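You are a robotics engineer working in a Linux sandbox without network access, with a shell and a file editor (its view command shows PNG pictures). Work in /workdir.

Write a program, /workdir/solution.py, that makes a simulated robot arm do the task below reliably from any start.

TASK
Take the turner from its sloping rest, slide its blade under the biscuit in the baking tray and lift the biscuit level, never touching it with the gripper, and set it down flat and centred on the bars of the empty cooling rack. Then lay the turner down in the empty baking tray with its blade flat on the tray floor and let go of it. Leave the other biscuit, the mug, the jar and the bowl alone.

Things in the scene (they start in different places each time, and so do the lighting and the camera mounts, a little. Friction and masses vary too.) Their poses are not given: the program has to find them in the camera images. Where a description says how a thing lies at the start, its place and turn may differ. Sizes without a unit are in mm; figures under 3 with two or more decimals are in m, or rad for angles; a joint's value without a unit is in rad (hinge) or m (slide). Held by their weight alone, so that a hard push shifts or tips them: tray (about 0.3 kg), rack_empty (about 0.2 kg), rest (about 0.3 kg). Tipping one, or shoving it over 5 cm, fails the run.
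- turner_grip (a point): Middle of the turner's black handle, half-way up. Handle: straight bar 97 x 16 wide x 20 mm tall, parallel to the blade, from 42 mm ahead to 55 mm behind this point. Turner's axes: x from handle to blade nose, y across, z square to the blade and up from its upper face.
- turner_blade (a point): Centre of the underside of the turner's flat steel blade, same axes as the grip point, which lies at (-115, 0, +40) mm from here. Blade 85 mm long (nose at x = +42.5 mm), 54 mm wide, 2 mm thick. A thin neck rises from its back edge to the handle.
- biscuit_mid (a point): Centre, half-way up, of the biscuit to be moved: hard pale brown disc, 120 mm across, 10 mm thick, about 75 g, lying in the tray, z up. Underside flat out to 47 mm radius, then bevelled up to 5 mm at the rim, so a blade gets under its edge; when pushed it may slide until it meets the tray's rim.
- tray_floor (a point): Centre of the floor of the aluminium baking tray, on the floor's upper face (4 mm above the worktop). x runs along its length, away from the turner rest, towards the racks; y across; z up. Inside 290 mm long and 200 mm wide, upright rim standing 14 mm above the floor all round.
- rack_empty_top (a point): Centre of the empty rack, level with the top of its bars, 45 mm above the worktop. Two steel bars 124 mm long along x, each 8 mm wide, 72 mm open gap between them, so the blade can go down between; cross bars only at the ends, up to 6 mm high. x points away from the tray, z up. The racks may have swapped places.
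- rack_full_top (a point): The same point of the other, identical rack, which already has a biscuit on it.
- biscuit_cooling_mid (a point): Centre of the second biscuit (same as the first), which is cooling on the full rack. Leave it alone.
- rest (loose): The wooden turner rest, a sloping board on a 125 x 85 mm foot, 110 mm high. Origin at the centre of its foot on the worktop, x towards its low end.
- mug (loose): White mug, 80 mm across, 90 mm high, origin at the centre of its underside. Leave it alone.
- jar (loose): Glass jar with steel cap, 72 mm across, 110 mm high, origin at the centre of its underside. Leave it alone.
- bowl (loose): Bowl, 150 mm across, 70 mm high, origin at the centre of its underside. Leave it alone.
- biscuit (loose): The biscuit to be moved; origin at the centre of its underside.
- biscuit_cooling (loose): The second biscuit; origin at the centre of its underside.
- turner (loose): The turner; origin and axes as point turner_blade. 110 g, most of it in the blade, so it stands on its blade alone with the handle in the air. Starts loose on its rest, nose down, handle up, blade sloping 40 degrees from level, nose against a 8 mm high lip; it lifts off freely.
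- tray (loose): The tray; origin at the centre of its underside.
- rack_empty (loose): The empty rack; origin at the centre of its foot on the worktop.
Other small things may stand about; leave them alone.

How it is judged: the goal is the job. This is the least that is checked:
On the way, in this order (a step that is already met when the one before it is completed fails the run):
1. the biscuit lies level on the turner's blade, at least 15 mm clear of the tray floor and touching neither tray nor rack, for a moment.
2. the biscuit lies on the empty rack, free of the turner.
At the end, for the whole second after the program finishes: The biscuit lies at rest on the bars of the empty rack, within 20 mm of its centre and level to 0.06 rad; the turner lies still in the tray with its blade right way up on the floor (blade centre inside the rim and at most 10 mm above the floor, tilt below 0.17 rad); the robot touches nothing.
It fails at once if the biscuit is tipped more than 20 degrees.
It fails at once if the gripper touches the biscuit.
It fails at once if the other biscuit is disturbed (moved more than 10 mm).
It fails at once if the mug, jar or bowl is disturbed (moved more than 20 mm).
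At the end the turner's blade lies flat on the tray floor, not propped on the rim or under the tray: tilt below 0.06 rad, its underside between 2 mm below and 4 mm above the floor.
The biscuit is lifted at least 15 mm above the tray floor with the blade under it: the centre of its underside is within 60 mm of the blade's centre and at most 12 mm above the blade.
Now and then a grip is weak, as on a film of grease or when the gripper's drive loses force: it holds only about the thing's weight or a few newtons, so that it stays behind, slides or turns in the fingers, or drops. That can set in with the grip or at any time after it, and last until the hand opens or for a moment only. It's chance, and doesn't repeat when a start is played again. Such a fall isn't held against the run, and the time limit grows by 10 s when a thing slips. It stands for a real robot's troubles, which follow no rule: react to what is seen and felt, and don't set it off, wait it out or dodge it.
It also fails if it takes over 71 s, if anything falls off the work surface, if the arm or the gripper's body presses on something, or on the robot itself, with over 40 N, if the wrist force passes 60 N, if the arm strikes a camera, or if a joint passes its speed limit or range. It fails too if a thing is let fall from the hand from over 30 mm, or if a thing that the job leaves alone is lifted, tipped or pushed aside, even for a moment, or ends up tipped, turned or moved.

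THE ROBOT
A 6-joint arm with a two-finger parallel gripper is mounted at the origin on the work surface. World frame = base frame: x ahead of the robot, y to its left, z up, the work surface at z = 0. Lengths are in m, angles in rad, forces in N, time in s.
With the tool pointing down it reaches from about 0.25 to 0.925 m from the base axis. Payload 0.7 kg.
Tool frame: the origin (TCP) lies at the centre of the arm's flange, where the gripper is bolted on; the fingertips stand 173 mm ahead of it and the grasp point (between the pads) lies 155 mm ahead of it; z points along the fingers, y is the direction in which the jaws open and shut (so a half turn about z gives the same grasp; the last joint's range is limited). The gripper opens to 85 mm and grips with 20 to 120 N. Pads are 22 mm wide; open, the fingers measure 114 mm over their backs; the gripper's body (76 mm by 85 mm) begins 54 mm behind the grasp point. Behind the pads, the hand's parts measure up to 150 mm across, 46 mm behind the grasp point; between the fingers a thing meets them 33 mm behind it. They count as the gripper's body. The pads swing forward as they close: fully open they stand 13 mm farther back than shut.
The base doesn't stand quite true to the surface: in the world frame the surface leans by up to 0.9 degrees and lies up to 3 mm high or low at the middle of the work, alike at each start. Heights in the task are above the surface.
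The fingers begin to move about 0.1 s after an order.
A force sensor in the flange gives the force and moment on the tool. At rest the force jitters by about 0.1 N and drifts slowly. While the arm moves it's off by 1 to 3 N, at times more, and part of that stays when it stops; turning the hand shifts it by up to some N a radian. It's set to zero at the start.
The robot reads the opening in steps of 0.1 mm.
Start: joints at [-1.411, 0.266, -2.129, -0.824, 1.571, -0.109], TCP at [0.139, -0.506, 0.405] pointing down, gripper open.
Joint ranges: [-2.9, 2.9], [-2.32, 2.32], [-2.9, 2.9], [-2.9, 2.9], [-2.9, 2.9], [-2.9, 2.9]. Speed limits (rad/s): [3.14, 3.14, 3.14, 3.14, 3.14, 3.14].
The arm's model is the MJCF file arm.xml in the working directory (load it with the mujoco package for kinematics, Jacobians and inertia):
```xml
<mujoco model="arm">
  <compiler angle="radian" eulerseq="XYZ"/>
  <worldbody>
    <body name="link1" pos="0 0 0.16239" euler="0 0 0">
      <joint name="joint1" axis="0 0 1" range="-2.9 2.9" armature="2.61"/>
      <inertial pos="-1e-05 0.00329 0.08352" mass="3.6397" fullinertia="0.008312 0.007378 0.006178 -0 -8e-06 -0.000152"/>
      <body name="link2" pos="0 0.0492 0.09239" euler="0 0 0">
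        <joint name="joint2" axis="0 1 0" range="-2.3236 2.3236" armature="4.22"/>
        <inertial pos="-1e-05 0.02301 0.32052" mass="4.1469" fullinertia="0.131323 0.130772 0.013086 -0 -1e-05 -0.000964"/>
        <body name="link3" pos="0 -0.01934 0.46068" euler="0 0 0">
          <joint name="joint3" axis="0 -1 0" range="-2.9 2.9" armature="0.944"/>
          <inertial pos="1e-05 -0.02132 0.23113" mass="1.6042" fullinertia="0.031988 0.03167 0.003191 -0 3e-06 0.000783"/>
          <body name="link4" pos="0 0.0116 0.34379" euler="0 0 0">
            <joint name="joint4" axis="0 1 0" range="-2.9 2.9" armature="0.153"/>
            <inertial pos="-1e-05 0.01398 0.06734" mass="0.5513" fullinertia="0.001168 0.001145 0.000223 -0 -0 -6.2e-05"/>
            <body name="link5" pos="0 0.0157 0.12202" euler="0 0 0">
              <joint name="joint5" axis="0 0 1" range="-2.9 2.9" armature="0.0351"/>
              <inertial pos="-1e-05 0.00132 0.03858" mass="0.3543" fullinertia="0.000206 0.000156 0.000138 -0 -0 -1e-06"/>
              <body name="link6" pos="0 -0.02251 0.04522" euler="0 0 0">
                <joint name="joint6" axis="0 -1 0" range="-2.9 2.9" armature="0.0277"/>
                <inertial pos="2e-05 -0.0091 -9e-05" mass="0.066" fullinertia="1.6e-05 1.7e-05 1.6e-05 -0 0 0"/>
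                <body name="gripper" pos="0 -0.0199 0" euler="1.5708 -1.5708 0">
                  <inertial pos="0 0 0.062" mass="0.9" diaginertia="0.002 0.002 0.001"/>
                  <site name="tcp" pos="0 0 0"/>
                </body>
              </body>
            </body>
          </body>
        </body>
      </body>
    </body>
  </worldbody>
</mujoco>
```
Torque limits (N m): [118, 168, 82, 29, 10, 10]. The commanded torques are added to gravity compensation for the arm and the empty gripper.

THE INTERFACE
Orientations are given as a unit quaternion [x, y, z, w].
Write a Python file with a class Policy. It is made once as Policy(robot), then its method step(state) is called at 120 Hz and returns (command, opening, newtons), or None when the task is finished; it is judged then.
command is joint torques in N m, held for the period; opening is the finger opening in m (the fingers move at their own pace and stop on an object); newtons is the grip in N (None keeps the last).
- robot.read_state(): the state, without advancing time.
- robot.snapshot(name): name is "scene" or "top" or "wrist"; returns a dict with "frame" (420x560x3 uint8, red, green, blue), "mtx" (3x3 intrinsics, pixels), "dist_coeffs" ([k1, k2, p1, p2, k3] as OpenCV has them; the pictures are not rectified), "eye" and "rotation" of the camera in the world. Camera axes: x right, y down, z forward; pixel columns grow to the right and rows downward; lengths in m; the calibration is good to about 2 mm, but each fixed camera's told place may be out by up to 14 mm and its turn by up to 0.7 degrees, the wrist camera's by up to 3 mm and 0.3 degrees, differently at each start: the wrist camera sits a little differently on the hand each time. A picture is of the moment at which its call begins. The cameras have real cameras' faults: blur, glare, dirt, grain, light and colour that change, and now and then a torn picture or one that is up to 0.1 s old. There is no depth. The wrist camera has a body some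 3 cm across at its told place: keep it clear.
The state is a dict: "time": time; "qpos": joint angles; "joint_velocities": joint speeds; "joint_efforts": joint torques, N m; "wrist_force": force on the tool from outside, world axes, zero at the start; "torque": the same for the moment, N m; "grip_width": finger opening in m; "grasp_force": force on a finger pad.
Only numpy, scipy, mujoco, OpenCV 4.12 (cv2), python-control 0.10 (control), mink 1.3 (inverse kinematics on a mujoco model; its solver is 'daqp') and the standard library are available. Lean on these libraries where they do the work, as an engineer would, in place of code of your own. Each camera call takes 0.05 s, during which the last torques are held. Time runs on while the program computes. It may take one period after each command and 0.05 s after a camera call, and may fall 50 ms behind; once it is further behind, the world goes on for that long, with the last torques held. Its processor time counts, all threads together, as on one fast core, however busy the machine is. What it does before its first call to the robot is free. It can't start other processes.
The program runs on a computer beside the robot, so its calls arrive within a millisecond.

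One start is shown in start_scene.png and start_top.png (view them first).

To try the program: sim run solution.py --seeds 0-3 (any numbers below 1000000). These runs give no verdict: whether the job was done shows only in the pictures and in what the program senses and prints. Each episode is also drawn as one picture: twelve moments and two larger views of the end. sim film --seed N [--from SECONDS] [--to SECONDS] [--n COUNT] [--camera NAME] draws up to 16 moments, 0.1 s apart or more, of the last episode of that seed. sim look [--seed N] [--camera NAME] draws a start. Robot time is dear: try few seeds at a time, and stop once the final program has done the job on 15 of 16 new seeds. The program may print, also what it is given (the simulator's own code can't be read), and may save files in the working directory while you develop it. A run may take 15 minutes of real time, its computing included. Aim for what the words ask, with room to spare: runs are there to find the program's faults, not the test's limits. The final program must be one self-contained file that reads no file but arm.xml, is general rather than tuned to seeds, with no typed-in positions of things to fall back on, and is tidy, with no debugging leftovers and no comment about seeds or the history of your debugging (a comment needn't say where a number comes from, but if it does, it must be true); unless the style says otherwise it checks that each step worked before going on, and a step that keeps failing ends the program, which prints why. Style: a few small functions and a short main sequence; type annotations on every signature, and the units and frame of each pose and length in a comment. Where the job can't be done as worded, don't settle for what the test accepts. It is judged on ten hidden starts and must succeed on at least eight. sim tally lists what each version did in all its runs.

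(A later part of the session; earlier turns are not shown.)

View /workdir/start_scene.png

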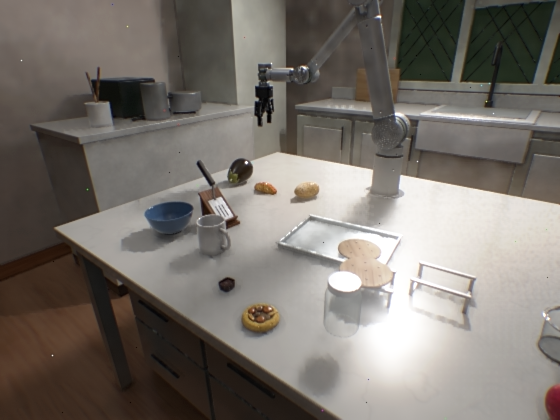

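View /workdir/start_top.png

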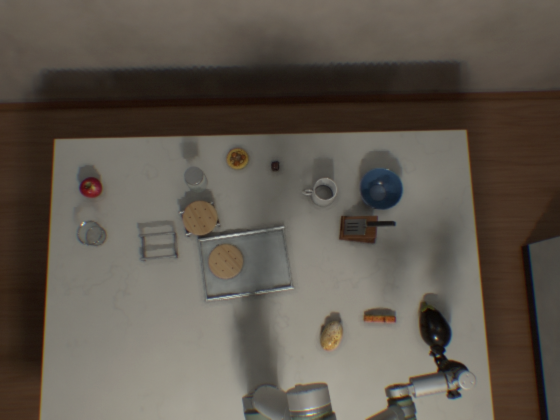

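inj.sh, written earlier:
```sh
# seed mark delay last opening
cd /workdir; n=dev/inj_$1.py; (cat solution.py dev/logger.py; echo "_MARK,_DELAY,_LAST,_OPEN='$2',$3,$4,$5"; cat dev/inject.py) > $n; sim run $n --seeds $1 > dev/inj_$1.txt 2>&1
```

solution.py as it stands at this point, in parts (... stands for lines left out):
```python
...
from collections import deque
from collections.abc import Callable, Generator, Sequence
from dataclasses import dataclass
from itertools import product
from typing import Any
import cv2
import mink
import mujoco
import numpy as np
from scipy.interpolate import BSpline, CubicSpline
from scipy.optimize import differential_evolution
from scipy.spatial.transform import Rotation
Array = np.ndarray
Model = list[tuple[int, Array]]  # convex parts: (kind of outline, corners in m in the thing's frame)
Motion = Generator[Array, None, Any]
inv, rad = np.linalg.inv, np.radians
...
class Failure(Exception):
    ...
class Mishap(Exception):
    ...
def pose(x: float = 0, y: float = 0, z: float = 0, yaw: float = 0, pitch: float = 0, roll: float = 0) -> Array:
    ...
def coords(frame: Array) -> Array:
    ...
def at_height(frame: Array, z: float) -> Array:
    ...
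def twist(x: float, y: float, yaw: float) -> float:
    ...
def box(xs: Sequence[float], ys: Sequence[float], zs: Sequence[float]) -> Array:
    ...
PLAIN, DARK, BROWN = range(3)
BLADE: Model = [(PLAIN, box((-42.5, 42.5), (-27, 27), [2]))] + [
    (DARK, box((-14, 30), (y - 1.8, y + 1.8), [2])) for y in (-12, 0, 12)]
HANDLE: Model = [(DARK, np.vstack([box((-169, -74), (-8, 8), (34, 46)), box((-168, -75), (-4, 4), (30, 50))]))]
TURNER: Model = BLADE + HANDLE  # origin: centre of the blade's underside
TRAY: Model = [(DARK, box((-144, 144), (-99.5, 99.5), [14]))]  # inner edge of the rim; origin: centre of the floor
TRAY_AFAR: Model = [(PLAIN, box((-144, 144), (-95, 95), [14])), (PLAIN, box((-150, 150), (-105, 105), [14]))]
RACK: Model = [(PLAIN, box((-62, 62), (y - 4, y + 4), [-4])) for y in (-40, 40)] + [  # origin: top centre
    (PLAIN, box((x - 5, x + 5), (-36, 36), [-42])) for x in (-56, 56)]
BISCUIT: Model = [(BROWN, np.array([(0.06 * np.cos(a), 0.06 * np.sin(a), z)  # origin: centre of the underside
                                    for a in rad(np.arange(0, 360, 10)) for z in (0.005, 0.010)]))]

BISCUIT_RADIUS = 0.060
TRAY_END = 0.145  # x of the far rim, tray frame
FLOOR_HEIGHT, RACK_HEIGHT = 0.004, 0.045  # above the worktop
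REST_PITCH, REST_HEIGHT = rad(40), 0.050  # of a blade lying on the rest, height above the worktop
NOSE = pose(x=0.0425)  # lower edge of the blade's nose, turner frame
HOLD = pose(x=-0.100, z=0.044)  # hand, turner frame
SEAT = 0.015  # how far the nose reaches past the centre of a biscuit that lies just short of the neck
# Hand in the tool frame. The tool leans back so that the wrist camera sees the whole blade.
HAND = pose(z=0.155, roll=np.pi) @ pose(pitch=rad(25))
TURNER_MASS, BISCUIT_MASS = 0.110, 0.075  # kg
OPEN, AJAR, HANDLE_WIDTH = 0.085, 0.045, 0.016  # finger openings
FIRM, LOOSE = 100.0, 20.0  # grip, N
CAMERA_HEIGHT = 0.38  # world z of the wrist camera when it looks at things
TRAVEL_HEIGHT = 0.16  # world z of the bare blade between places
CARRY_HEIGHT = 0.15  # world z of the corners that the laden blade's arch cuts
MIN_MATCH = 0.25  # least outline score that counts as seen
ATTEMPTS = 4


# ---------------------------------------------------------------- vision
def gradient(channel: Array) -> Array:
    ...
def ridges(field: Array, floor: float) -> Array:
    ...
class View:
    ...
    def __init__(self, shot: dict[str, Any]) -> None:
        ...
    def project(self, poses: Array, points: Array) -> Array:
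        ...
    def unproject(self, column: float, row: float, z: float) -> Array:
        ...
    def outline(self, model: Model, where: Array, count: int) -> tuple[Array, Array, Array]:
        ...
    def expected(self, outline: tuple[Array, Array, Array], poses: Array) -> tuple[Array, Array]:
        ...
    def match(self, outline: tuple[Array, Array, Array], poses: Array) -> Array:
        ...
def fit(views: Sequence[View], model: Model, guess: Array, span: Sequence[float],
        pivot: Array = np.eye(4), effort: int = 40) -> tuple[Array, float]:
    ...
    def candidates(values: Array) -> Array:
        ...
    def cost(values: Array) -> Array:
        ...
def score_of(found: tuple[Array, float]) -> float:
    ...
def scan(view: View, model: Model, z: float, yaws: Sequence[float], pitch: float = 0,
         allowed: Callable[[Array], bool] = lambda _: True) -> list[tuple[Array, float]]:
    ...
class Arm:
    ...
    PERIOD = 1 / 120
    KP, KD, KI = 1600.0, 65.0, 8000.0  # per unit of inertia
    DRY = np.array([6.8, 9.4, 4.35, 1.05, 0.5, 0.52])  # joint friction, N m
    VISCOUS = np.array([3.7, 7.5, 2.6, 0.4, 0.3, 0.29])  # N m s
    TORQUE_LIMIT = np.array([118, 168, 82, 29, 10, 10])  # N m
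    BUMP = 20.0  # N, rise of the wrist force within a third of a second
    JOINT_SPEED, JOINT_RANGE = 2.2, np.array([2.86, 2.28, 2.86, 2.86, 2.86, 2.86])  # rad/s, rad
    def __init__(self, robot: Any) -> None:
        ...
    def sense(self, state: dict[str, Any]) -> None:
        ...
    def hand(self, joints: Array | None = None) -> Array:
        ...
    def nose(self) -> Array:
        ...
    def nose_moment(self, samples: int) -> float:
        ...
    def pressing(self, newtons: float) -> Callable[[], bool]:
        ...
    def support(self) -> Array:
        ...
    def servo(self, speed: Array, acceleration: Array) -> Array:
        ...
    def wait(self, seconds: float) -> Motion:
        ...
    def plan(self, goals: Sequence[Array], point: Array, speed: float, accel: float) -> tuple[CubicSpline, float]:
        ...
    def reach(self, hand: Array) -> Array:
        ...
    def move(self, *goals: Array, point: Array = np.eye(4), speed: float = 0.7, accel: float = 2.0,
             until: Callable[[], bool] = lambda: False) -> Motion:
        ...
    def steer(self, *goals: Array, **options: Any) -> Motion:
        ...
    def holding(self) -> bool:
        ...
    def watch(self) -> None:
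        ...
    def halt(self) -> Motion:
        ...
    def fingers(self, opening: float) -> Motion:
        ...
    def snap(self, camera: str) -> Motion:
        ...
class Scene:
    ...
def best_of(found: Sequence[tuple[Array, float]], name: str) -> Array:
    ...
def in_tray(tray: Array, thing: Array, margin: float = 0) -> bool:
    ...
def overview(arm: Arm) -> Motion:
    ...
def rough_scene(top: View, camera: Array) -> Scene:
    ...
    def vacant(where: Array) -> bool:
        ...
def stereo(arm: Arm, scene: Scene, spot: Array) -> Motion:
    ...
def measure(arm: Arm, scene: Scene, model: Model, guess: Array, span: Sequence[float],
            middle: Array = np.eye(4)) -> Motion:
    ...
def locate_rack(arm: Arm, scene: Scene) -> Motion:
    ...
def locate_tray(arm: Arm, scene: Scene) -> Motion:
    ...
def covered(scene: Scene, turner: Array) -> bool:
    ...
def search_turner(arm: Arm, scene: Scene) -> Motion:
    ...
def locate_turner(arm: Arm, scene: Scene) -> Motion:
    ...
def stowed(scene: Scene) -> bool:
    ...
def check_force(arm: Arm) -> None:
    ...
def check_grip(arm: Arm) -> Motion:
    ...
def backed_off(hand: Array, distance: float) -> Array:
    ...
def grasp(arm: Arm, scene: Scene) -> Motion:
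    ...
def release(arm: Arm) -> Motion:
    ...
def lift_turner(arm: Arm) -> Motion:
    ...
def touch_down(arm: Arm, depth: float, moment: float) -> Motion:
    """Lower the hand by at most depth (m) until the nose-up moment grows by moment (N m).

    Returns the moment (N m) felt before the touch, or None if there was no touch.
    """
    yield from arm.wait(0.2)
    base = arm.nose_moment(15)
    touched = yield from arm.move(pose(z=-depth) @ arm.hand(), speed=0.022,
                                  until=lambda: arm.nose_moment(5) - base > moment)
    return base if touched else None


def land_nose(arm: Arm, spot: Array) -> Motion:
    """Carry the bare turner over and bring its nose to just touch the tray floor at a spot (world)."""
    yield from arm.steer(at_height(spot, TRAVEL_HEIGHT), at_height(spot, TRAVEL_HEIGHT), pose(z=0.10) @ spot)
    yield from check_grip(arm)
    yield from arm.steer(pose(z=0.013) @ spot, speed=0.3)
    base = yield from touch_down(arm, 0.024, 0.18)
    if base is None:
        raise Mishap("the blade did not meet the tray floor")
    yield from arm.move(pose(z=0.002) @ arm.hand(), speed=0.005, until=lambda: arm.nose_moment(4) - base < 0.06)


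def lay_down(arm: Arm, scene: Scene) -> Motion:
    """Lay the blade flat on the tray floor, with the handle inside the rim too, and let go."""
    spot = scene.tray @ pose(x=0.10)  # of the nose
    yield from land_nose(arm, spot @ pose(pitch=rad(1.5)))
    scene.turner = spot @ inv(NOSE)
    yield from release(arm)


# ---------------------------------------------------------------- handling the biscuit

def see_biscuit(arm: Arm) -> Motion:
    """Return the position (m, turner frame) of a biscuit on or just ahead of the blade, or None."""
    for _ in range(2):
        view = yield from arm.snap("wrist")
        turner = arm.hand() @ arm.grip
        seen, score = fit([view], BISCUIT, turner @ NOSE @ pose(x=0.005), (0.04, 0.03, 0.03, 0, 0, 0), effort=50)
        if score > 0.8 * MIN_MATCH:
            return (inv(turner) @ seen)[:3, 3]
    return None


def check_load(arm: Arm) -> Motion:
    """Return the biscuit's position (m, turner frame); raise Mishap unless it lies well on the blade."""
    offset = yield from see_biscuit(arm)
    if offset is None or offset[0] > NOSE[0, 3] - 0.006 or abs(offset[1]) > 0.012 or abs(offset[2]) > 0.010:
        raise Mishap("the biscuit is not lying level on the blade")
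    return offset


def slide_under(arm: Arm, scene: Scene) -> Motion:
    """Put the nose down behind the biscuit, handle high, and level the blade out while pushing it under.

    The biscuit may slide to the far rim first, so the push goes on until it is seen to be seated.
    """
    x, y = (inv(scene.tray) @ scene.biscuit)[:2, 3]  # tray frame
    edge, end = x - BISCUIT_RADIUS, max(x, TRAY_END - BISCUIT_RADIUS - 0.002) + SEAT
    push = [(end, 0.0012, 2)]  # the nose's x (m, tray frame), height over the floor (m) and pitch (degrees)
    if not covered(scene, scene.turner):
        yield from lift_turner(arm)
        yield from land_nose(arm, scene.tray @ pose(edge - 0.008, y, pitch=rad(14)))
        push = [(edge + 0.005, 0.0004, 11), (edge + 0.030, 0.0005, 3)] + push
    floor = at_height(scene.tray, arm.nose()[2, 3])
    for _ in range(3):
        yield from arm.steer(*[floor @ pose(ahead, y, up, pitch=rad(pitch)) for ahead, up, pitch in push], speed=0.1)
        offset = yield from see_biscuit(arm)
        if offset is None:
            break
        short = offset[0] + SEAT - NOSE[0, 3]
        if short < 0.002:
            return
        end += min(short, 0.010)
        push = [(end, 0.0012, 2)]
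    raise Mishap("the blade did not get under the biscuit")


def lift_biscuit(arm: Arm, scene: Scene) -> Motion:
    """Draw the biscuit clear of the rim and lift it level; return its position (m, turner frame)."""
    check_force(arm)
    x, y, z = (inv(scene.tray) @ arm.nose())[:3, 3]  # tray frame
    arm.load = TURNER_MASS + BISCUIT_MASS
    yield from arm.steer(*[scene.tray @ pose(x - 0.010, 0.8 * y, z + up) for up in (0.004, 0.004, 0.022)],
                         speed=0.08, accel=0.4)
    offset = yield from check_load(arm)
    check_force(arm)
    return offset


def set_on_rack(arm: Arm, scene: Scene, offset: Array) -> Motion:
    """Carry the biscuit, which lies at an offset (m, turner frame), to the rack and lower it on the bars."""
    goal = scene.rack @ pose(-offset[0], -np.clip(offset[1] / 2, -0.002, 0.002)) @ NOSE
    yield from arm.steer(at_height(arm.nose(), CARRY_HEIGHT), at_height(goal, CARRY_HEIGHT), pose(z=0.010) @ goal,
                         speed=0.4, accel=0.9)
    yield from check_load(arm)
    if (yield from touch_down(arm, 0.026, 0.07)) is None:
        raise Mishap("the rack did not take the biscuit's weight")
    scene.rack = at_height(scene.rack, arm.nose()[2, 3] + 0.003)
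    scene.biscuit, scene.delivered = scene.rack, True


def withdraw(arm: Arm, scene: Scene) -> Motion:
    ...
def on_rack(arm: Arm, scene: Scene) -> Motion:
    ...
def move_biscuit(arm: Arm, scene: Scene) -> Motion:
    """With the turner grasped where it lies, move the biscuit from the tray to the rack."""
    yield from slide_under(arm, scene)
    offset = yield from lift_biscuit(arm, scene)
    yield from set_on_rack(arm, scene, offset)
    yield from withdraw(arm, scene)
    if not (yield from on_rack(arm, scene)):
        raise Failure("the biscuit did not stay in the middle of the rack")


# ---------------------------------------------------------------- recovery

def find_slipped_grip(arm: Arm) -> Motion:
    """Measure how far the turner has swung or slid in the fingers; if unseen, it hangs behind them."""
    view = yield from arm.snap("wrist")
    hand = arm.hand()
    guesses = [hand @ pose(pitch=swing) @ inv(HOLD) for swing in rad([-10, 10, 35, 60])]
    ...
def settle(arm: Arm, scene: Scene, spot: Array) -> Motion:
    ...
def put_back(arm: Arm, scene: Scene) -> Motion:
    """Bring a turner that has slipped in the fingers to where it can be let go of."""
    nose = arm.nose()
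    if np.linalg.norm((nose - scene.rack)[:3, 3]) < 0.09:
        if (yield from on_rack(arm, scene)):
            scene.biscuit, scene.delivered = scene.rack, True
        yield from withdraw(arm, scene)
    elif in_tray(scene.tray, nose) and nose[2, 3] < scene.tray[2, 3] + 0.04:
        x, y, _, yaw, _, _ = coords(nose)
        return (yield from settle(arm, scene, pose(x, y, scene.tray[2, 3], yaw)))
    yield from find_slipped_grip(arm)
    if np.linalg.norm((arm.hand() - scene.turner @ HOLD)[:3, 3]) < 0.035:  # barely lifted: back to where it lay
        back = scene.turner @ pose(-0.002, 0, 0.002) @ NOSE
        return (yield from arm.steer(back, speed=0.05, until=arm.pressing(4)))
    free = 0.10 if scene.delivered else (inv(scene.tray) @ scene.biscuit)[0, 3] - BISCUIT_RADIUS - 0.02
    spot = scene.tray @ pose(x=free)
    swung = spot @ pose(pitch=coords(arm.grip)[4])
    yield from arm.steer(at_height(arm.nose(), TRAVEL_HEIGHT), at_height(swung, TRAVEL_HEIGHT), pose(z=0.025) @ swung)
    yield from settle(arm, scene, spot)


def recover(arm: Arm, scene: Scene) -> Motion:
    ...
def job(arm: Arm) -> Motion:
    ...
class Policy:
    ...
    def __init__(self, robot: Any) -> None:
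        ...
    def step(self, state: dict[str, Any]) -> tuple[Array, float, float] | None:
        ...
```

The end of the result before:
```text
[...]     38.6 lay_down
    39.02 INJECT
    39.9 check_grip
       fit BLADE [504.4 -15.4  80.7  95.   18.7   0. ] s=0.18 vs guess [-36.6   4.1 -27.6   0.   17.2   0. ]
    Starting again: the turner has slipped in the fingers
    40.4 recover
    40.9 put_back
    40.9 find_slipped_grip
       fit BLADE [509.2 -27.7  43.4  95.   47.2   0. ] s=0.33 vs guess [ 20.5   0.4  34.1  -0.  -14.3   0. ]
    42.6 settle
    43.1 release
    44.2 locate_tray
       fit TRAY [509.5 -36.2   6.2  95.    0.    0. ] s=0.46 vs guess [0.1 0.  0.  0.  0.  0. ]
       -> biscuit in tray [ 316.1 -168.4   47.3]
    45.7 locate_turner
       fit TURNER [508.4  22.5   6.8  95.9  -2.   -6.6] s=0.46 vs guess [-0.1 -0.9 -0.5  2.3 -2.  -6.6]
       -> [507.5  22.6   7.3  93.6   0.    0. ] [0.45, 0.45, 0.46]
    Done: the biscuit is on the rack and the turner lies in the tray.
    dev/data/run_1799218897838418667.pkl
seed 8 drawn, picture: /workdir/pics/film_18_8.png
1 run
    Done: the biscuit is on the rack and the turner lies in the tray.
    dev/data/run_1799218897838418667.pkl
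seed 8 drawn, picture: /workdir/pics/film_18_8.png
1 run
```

```bash
cd /workdir; head -60 dev/inj_8.txt | sed -n 10,45p; sim film --seed 6 --from 13.2 --to 19 --n 16 --camera scene; sim film --seed 7 --from 13.2 --to 19.6 --n 16 --camera scene; python - <<'E'
import pickle,glob,cv2,numpy as np
ims=[]
for k,t in(('7836344075',15.3),('7832514052',15.1),('7838418667',41)):
    D=pickle.load(open(glob.glob(f'dev/data/*{k}*')[0],'rb'));s=min(D['shots'],key=lambda s:abs(s['t']-t));ims.append(s['frame'][...,::-1])
cv2.imwrite('m.png',np.hstack(ims))
E
```

View /workdir/m.png

```text
       -> biscuit in tray [76.3 -7.3  0. ]
    6.7 locate_turner
       fit TURNER [ 509.5 -366.5   52.3   76.5   39.4   -0.2] s=0.58 vs guess [ 1.  -0.1 -0.   0.4 -0.6 -1.8]
       -> [ 509.2 -367.2   52.9   75.9   40.     1.2] [0.57, 0.56, 0.58]
    9.0 grasp
    10.7 slide_under
    10.7 lift_turner
    11.2 check_grip
       fit BLADE [ 509.1 -365.4   79.9   75.8   38.6    1.2] s=0.70 vs guess [ 0.2  0.9  2.5  0.  -1.4  0. ]
       -> grip [0.2 0.9 0.  0.  0.  0. ] w 0.014144
    13.6 check_grip
       fit BLADE [519.8 -75.1 109.2  95.1  19.    0. ] s=0.67 vs guess [-4.2  1.3 -8.6 -0.   5.   0. ]
    Starting again: the turner has slipped in the fingers
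    14.1 recover
    14.6 put_back
    14.6 find_slipped_grip
       fit BLADE [ 532.3 -200.    93.9   95.1   83.7    0. ] s=0.27 vs guess [-26.4  -0.1 -24.2   0.    9.7  -0. ]
    16.1 settle
    17.5 release
    18.5 locate_tray
       fit BISCUIT [510.   40.    6.3  95.    0.    0. ] s=0.65 vs guess [ 16.2 -32.2   0.2  -0.    0.    0. ]
       fit TRAY [509.5 -36.3   6.2  95.    0.    0. ] s=0.44 vs guess [ 0.2  0.1  0.  -0.   0.   0. ]
       -> biscuit in tray [76.1 -7.2  0. ]
    20.3 locate_turner
       fit TURNER [515.  -82.    5.6  97.1  -0.6  -7.6] s=0.46 vs guess [-0.6 -1.1 -2.2  2.3 -0.6 -7.6]
       -> [513.8 -81.5   7.8  94.8   0.    0. ] [0.45, 0.45, 0.46]
    22.1 grasp
    24.0 slide_under
    24.0 lift_turner
    24.5 check_grip
       fit BLADE [512.7 -83.3  32.4  94.8   0.2  -0. ] s=0.58 vs guess [-1.6  1.3 -0.3  0.   0.2  0. ]
       -> grip [-1.5  1.2  0.   0.   0.   0. ] w 0.013872
    26.0 check_grip
       fit BLADE [520.  -68.8 114.9  95.   15.    0. ] s=0.66 vs guess [-1.1  0.8 -1.6  0.   0.9  0. ]
       -> grip [-1.1  0.8  0.   0.   0.   0. ] w 0.013872
    26.8 touch_down
picture: /workdir/pics/part_0_6.png
picture: /workdir/pics/part_1_7.png
```

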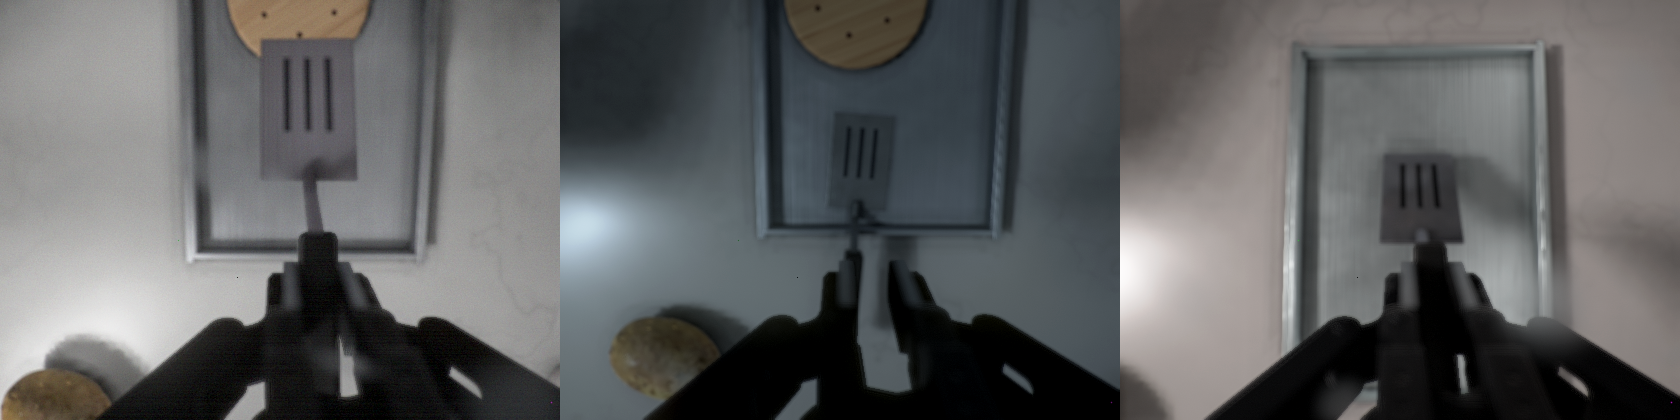

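```bash
cd /workdir; python - <<'E'
exec(open('dev/ed.py').read())
rep("TRAVEL_HEIGHT = 0.16 ","TRAVEL_HEIGHT = 0.18 ")
rep('''    yield from arm.steer(pose(z=0.013) @ spot, speed=0.3)
''','''    base = arm.nose_moment(15)
    if (yield from arm.steer(pose(z=0.013) @ spot, speed=0.25, until=lambda: arm.nose_moment(3) - base > 0.45)):
        raise Mishap("the blade met something too soon")
''')
between("def see_biscuit","def slide_under",'''def see_biscuit(arm: Arm) -> Motion:
    """Return the position (m, turner frame) of the biscuit on or just ahead of the blade."""
    for _ in range(2):
        view = yield from arm.snap("wrist")
        turner = arm.hand() @ arm.grip
        guess = turner @ NOSE @ pose(z=-0.012)
        seen, score = fit([view], BISCUIT, guess, (0.045, 0.03, 0.03, 0, 0, 0), effort=60)
        if score > 0.8 * MIN_MATCH:
            return (inv(turner) @ seen)[:3, 3]
    raise Mishap("the biscuit is not on the blade")


''')
rep('''        offset = yield from see_biscuit(arm)
        if offset is None:
            break
        short = offset[0] + SEAT - NOSE[0, 3]
''','''        short = (yield from see_biscuit(arm))[0] + SEAT - NOSE[0, 3]
''')
rep('''    offset = yield from check_load(arm)
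    check_force(arm)
''','''    offset = yield from see_biscuit(arm)
    if offset[0] > NOSE[0, 3] - 0.008 or abs(offset[1]) > 0.012 or abs(offset[2]) > 0.008:
        raise Mishap("the biscuit is not lying level on the blade")
    check_force(arm)
''')
between("def set_on_rack","# ---------------------------------------------------------------- recovery",'''def over_rack(scene: Scene, offset: Array, height: float) -> Array:
    """Nose pose (world) that holds a biscuit at an offset (m, turner frame) at a height (m) over the rack's centre.

    Sideways it gives way only a little, because the blade must pass between the bars.
    """
    return scene.rack @ pose(-offset[0], -np.clip(offset[1] / 2, -0.003, 0.003), height) @ NOSE


def carry(arm: Arm, scene: Scene, offset: Array) -> Motion:
    """Carry the biscuit over the rack, level it if the turner has sagged, and return its new offset (m, turner frame)."""
    hover = over_rack(scene, offset, 0.045)
    yield from arm.steer(at_height(arm.nose(), CARRY_HEIGHT), at_height(hover, CARRY_HEIGHT), hover, speed=0.4, accel=0.9)
    now = yield from see_biscuit(arm)
    sag = (offset[2] - now[2]) / (now[0] - HOLD[0, 3])  # rad, about the pads
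    if sag < rad(2):
        return now
    arm.grip = pose(pitch=sag) @ arm.grip
    yield from arm.steer(hover, speed=0.1, accel=0.5)
    return (yield from see_biscuit(arm))


def set_on_rack(arm: Arm, scene: Scene, offset: Array) -> Motion:
    """Lower the biscuit, which lies at an offset (m, turner frame), until the bars take its weight."""
    yield from arm.steer(over_rack(scene, offset, 0.012 - offset[2]), speed=0.12, accel=0.8)
    if (yield from touch_down(arm, 0.028, 0.07)) is None:
        raise Mishap("the rack did not take the biscuit's weight")
    scene.rack = at_height(scene.rack, arm.nose()[2, 3] + 0.003)


def withdraw(arm: Arm, scene: Scene) -> Motion:
    """Dip the blade between the bars and draw it out steeply, to clear whatever stands behind the rack."""
    arm.load = TURNER_MASS
    scene.biscuit, scene.delivered = scene.rack, True
    x, y = (inv(scene.rack) @ arm.nose())[:2, 3]  # rack frame
    # The nose's x and z (m, rack frame) and pitch (degrees).
    way_out = [(x, -0.012, 2), (0.008, -0.026, 13), (-0.008, -0.035, 30), (-0.040, -0.018, 30),
               (-0.080, 0.003, 30), (-0.080, 0.040, 25)]
    yield from arm.steer(*[scene.rack @ pose(ahead, y, up, pitch=rad(pitch))
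                           for ahead, up, pitch in way_out if ahead <= x or up > 0], speed=0.2, accel=1.0)


def inspect_rack(arm: Arm, scene: Scene) -> Motion:
    """Rise beside the rack, so that the blade hides little, and note whether the biscuit lies in its middle."""
    side = np.copysign(0.09, (inv(scene.rack) @ scene.tray)[1, 3])  # m, rack frame
    yield from arm.steer(at_height(arm.nose(), TRAVEL_HEIGHT), at_height(scene.rack @ pose(0.02, side), TRAVEL_HEIGHT))
    for _ in range(3):
        view = yield from arm.snap("wrist")
        seen, score = fit([view], BISCUIT, scene.rack, (0.04, 0.04, 0.02, 0, 0, 0))
        x, y, z = (inv(scene.rack) @ seen)[:3, 3]
        scene.delivered = bool(score > MIN_MATCH and np.hypot(x, y) < 0.02 and abs(z) < 0.015)
        if scene.delivered:
            scene.biscuit = seen
            return


def move_biscuit(arm: Arm, scene: Scene) -> Motion:
    """With the turner grasped where it lies, move the biscuit from the tray to the rack."""
    yield from slide_under(arm, scene)
    offset = yield from lift_biscuit(arm, scene)
    offset = yield from carry(arm, scene, offset)
    yield from set_on_rack(arm, scene, offset)
    yield from withdraw(arm, scene)
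    yield from inspect_rack(arm, scene)
    if not scene.delivered:
        raise Failure("the biscuit did not stay in the middle of the rack")


''')
between("    nose = arm.nose()\n    if np.linalg","    elif in_tray(scene.tray, nose)",'''    nose = arm.nose()
    x, y, z = (inv(scene.rack) @ nose)[:3, 3]  # rack frame
    if np.hypot(x, y) < 0.085:
        if z < 0.02:
            yield from withdraw(arm, scene)
        yield from inspect_rack(arm, scene)
''')
rep('''    free = 0.10 if scene.delivered else (inv(scene.tray) @ scene.biscuit)[0, 3] - BISCUIT_RADIUS - 0.02
    spot = scene.tray @ pose(x=free)
''','''    behind_biscuit = (inv(scene.tray) @ scene.biscuit)[0, 3] - BISCUIT_RADIUS - 0.02  # m, tray frame
    spot = scene.tray @ pose(x=min(behind_biscuit, STOW_X))
''')
rep("    spot = scene.tray @ pose(x=0.10)  # of the nose","    spot = scene.tray @ pose(x=STOW_X)")
rep("FLOOR_HEIGHT, RACK_HEIGHT =","STOW_X = 0.10  # x of the nose when the turner is laid down, tray frame\nFLOOR_HEIGHT, RACK_HEIGHT =")
rep('''                yield from withdraw(arm, scene)
            else:''','''                yield from withdraw(arm, scene)
                yield from inspect_rack(arm, scene)
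            else:''')
save()
E
python - <<'E'
import pickle,glob,cv2,numpy as np
ims=[]
for k in('6642434170','6417059331'):
    D=pickle.load(open(glob.glob(f'/workdir/dev/data/*{k}*')[0],'rb'));S=D['shots'];t=[x[0] for x in D['marks'] if x[1]=='touch_down'][0]
    a=max([s for s in S if s['t']<t],key=lambda s:s['t'])
    ims.append(np.hstack([cv2.convertScaleAbs(s['frame'][...,::-1],alpha=110/s['frame'].mean()) for s in(S[4],a,S[-3])]))
cv2.imwrite('/workdir/m.png',np.vstack(ims))
E
sim film --seed 30 --from 14.8 --to 18 --n 6 --camera scene; python dev/show.py 6642434170 13.5 20 >/dev/null; cp p.png p1.png; python - <<'E'
import pickle,glob,cv2,numpy as np
ims=[]
for k in('6642434170','6417059331'):
    D=pickle.load(open(glob.glob(f'/workdir/dev/data/*{k}*')[0],'rb'));S=D['shots'];t=[x[0] for x in D['marks'] if x[1]=='touch_down'][0]
    a=max([s for s in S if s['t']<t],key=lambda s:s['t'])
    ims.append(np.hstack([cv2.convertScaleAbs(s['frame'][...,::-1],alpha=110/s['frame'].mean()) for s in(S[1],S[5],S[-4],S[-3])]))
cv2.imwrite('/workdir/m.png',np.vstack(ims))
E
```

View /workdir/m.png

View /workdir/pics/film_12_30.png

```text
picture: /workdir/pics/part_2_30.png
```

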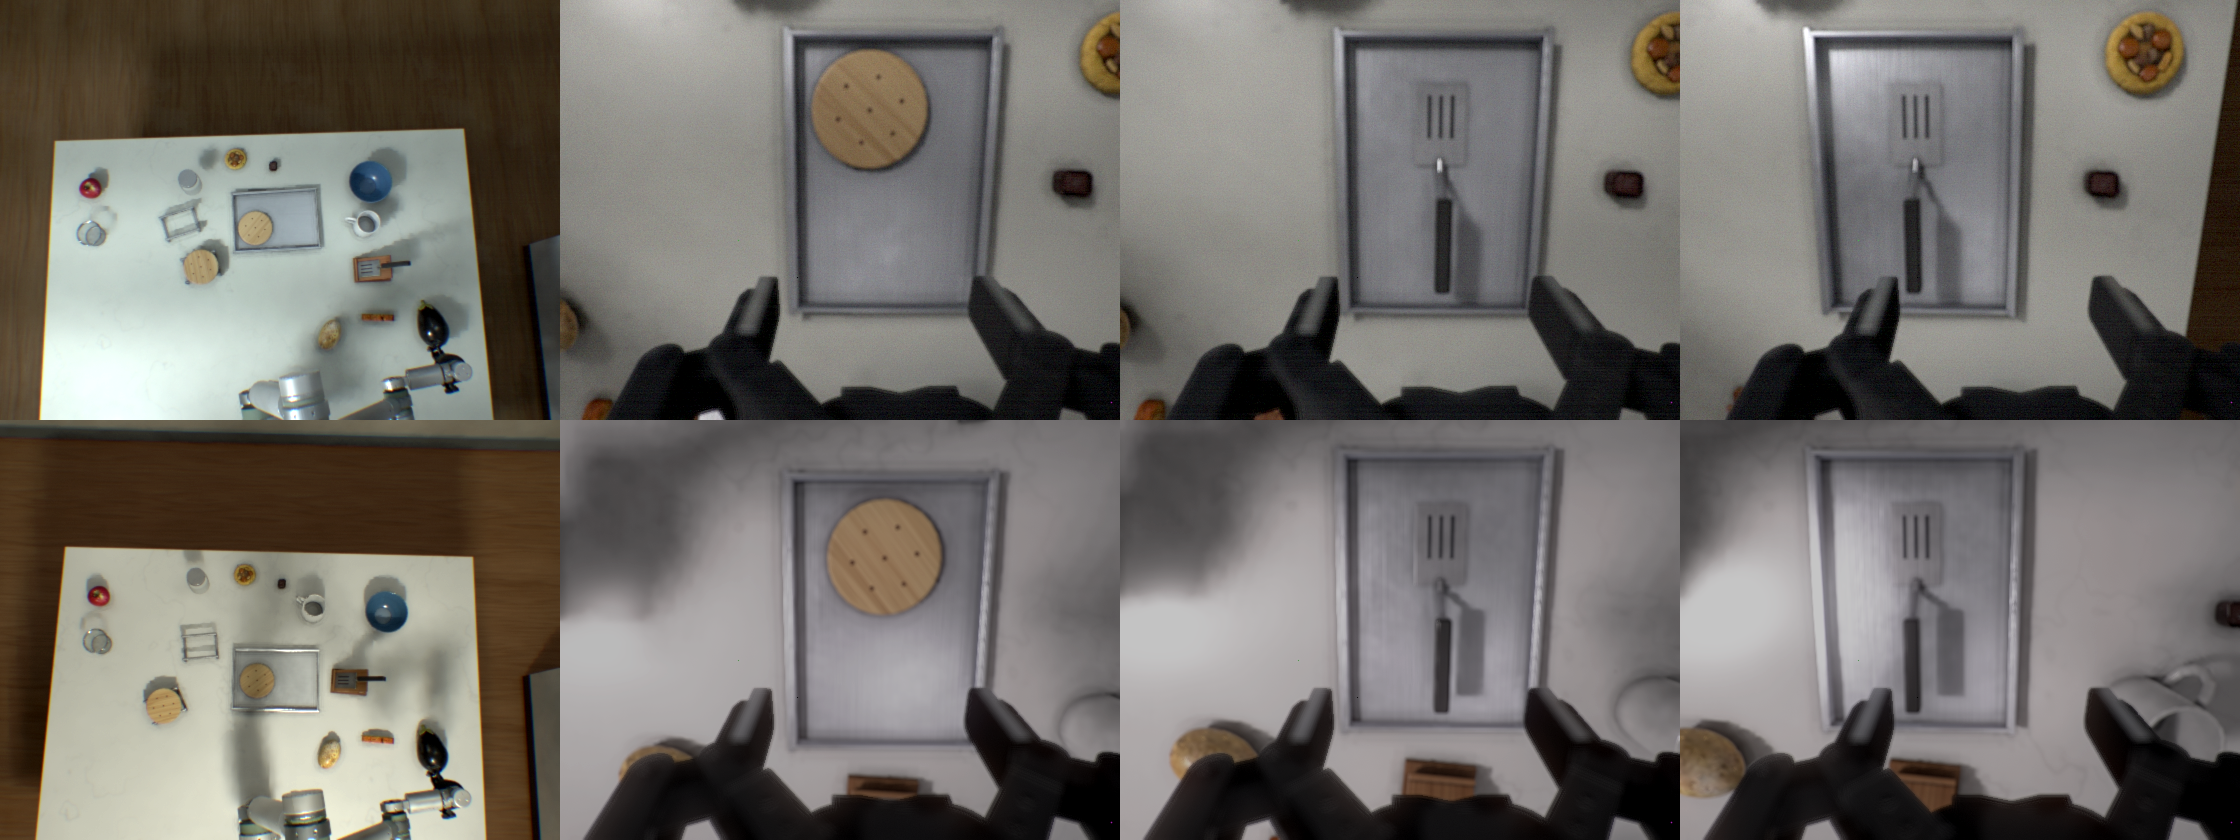

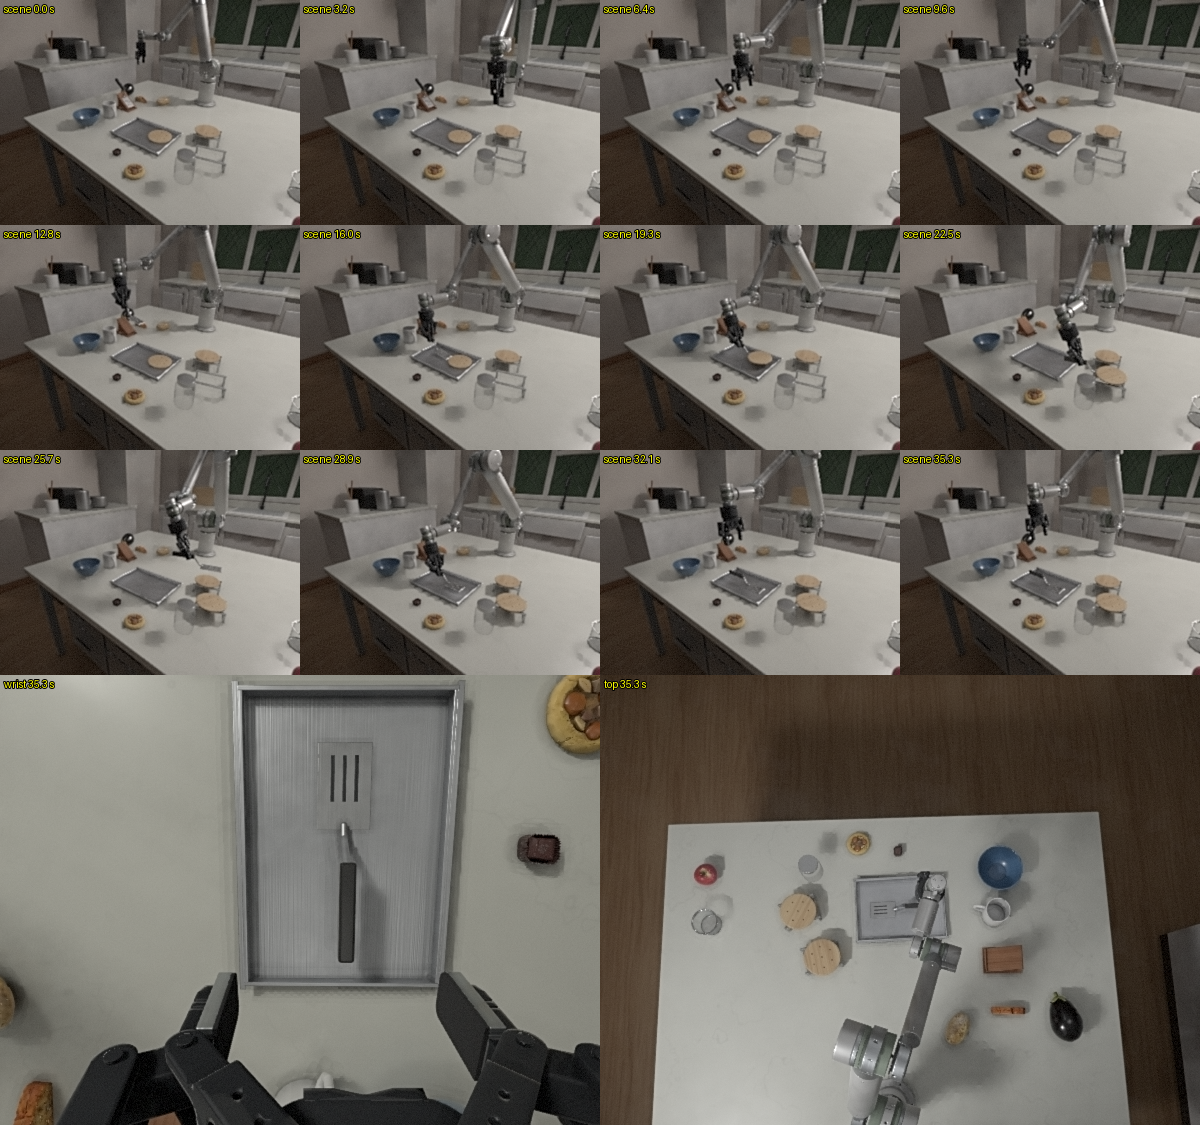

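```bash
cd /workdir; python - <<'E'
exec(open('dev/ed.py').read())
rep("y, pitch=rad(14)))","y, pitch=rad(20)))")
rep("(edge + 0.005, 0.0004, 11), (edge + 0.030, 0.0005, 3)","(edge + 0.008, 0.0004, 15), (edge + 0.030, 0.0005, 4)")
save()
E
bash dev/inj.sh 9 carry 0.7 0.04 0.0159 & bash dev/inj.sh 10 lift_turner 1.9 0.3 0.02 & wait; for i in 9 10; do head -2 dev/inj_$i.txt; grep -B12 -A45 INJECT dev/inj_$i.txt; tail -4 dev/inj_$i.txt; done
```

```text
seed 9: ran (37.53 s, 1.05 s of it while the program computed)
  peaks (forces smoothed over 0.04 s; joint_speed as a share of its limit): {'wrist_N': 5.98, 'joint_speed': 0.53}
       fit BLADE [ 497.8 -110.8  120.7   95.    19.2   -0. ] s=0.59 vs guess [-0.2 -0.7  1.3 -0.  -0.7  0. ]
       -> grip [-0.2 -0.7  0.   0.   0.   0. ] w 0.014144
    14.8 touch_down
       -> -0.14667270367217553 nose [494.4 -71.9   4.   95.   20.   -0. ]
    18.8 see_biscuit
       fit BISCUIT [487.2  10.3   7.8  95.    2.    0. ] s=0.40 vs guess [-13.6  -0.5  13.3   0.    0.   -0. ]
       -> [28.9 -0.5  1.3]
    19.0 lift_biscuit
    19.9 see_biscuit
       fit BISCUIT [492.9   0.7  29.2  95.    0.    0. ] s=0.40 vs guess [-13.8  -0.4  13.3  -0.    0.    0. ]
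       -> [28.7 -0.4  1.3]
    20.1 carry
    20.79 INJECT
    22.7 see_biscuit
       fit BISCUIT [574.2 357.8  95.5 105.5   0.   -0. ] s=0.41 vs guess [-13.8   0.1  11.4  -0.    0.    0. ]
       -> [28.7  0.1 -0.6]
    22.9 set_on_rack
    23.5 touch_down
       -> -0.6118804848446572 nose [570.7 371.3  47.5 105.5   0.   -0. ]
    25.0 withdraw
    26.8 inspect_rack
       fit BISCUIT [574.7 358.5  47.2 105.5   0.    0. ] s=0.45 vs guess [ 0.2 -0.5 -3.3  0.   0.   0. ]
    27.9 lay_down
    29.5 check_grip
       fit BLADE [514.5 -13.8 106.4  95.    1.4   0. ] s=0.50 vs guess [-0.  -1.3  0.1  0.  -0.1 -0. ]
       -> grip [ 0.3 -1.3  0.   0.   0.   0. ] w 0.014008
    30.4 touch_down
       -> -0.41988542799276785 nose [510.4  28.2   5.8  95.    1.5  -0. ]
    32.0 release
    33.1 locate_tray
       fit TRAY [518.9 -71.8   5.   95.    0.    0. ] s=0.44 vs guess [-0.3 -0.   0.   0.   0.   0. ]
       -> biscuit in tray [423.7 -93.2  42.2]
    34.7 locate_turner
       fit TURNER [513.1 -13.1   6.5  94.6  -0.3   0.6] s=0.45 vs guess [-0.1  0.   0.7 -0.3 -0.3  0.6]
       -> [513.1 -13.    5.8  94.9   0.    0. ] [0.45, 0.45, 0.45]
    Done: the biscuit is on the rack and the turner lies in the tray.
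    dev/data/run_1799219178484420182.pkl
seed 9 drawn, picture: /workdir/pics/film_19_9.png
1 run
    Done: the biscuit is on the rack and the turner lies in the tray.
    dev/data/run_1799219178484420182.pkl
seed 9 drawn, picture: /workdir/pics/film_19_9.png
1 run
seed 10: ran (23.6 s, 2.19 s of it while the program computed)
  peaks (forces smoothed over 0.04 s; joint_speed as a share of its limit): {'wrist_N': 2.46, 'joint_speed': 0.71}
       fit BISCUIT [601.2  29.7  -8.   83.9   0.    0. ] s=0.15 vs guess [-10.5 -35.  -12.    0.    0.    0. ]
       fit TRAY [580.9 -32.    4.7  84.2   0.    0. ] s=0.49 vs guess [-14.    3.6   0.    0.3   0.    0. ]
       -> biscuit in tray [ 63.3 -22.4   0. ]
    6.5 locate_turner
       fit TURNER [ 573.  -351.2   51.5   91.5   39.6   -0.3] s=0.60 vs guess [ 0.  -0.   0.2  0.  -0.4 -0.3]
       -> [ 573.  -351.4   51.3   91.5   40.    -0. ] [0.59, 0.6, 0.6]
    8.7 grasp
    10.4 slide_under
    10.4 lift_turner
    10.9 check_grip
       fit BLADE [ 571.2 -351.4   79.2   91.5   38.8   -0. ] s=0.69 vs guess [-1.9  1.8  2.2 -0.  -1.2  0. ]
       -> grip [-1.9  1.8  0.   0.   0.   0. ] w 0.01428
    12.31 INJECT
    Starting again: the turner fell out of the fingers
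    12.8 recover
    13.3 release
    14.5 locate_tray
       fit BISCUIT [597.4  31.2  -2.7  84.2   0.    0. ] s=0.10 vs guess [  4.6 -35.   -7.5   0.    0.    0. ]
       fit TRAY [581.  -32.1   5.5  84.3   0.    0. ] s=0.45 vs guess [-0.1 -0.1  0.   0.1  0.   0. ]
       -> biscuit in tray [ 63.5 -22.4   0. ]
    16.1 locate_turner
    19.4 search_turner
       fit TURNER [603.5 -61.1   6.6  97.7  -6.5   2.1] s=0.17 vs guess [-0.   0.1  0.5 -0.1 -6.5  2.1]
    Stopped: cannot see the turner after its fall
    dev/data/run_1799219178409348696.pkl
seed 10 drawn, picture: /workdir/pics/film_20_10.png
1 run
    Stopped: cannot see the turner after its fall
    dev/data/run_1799219178409348696.pkl
seed 10 drawn, picture: /workdir/pics/film_20_10.png
1 run
```

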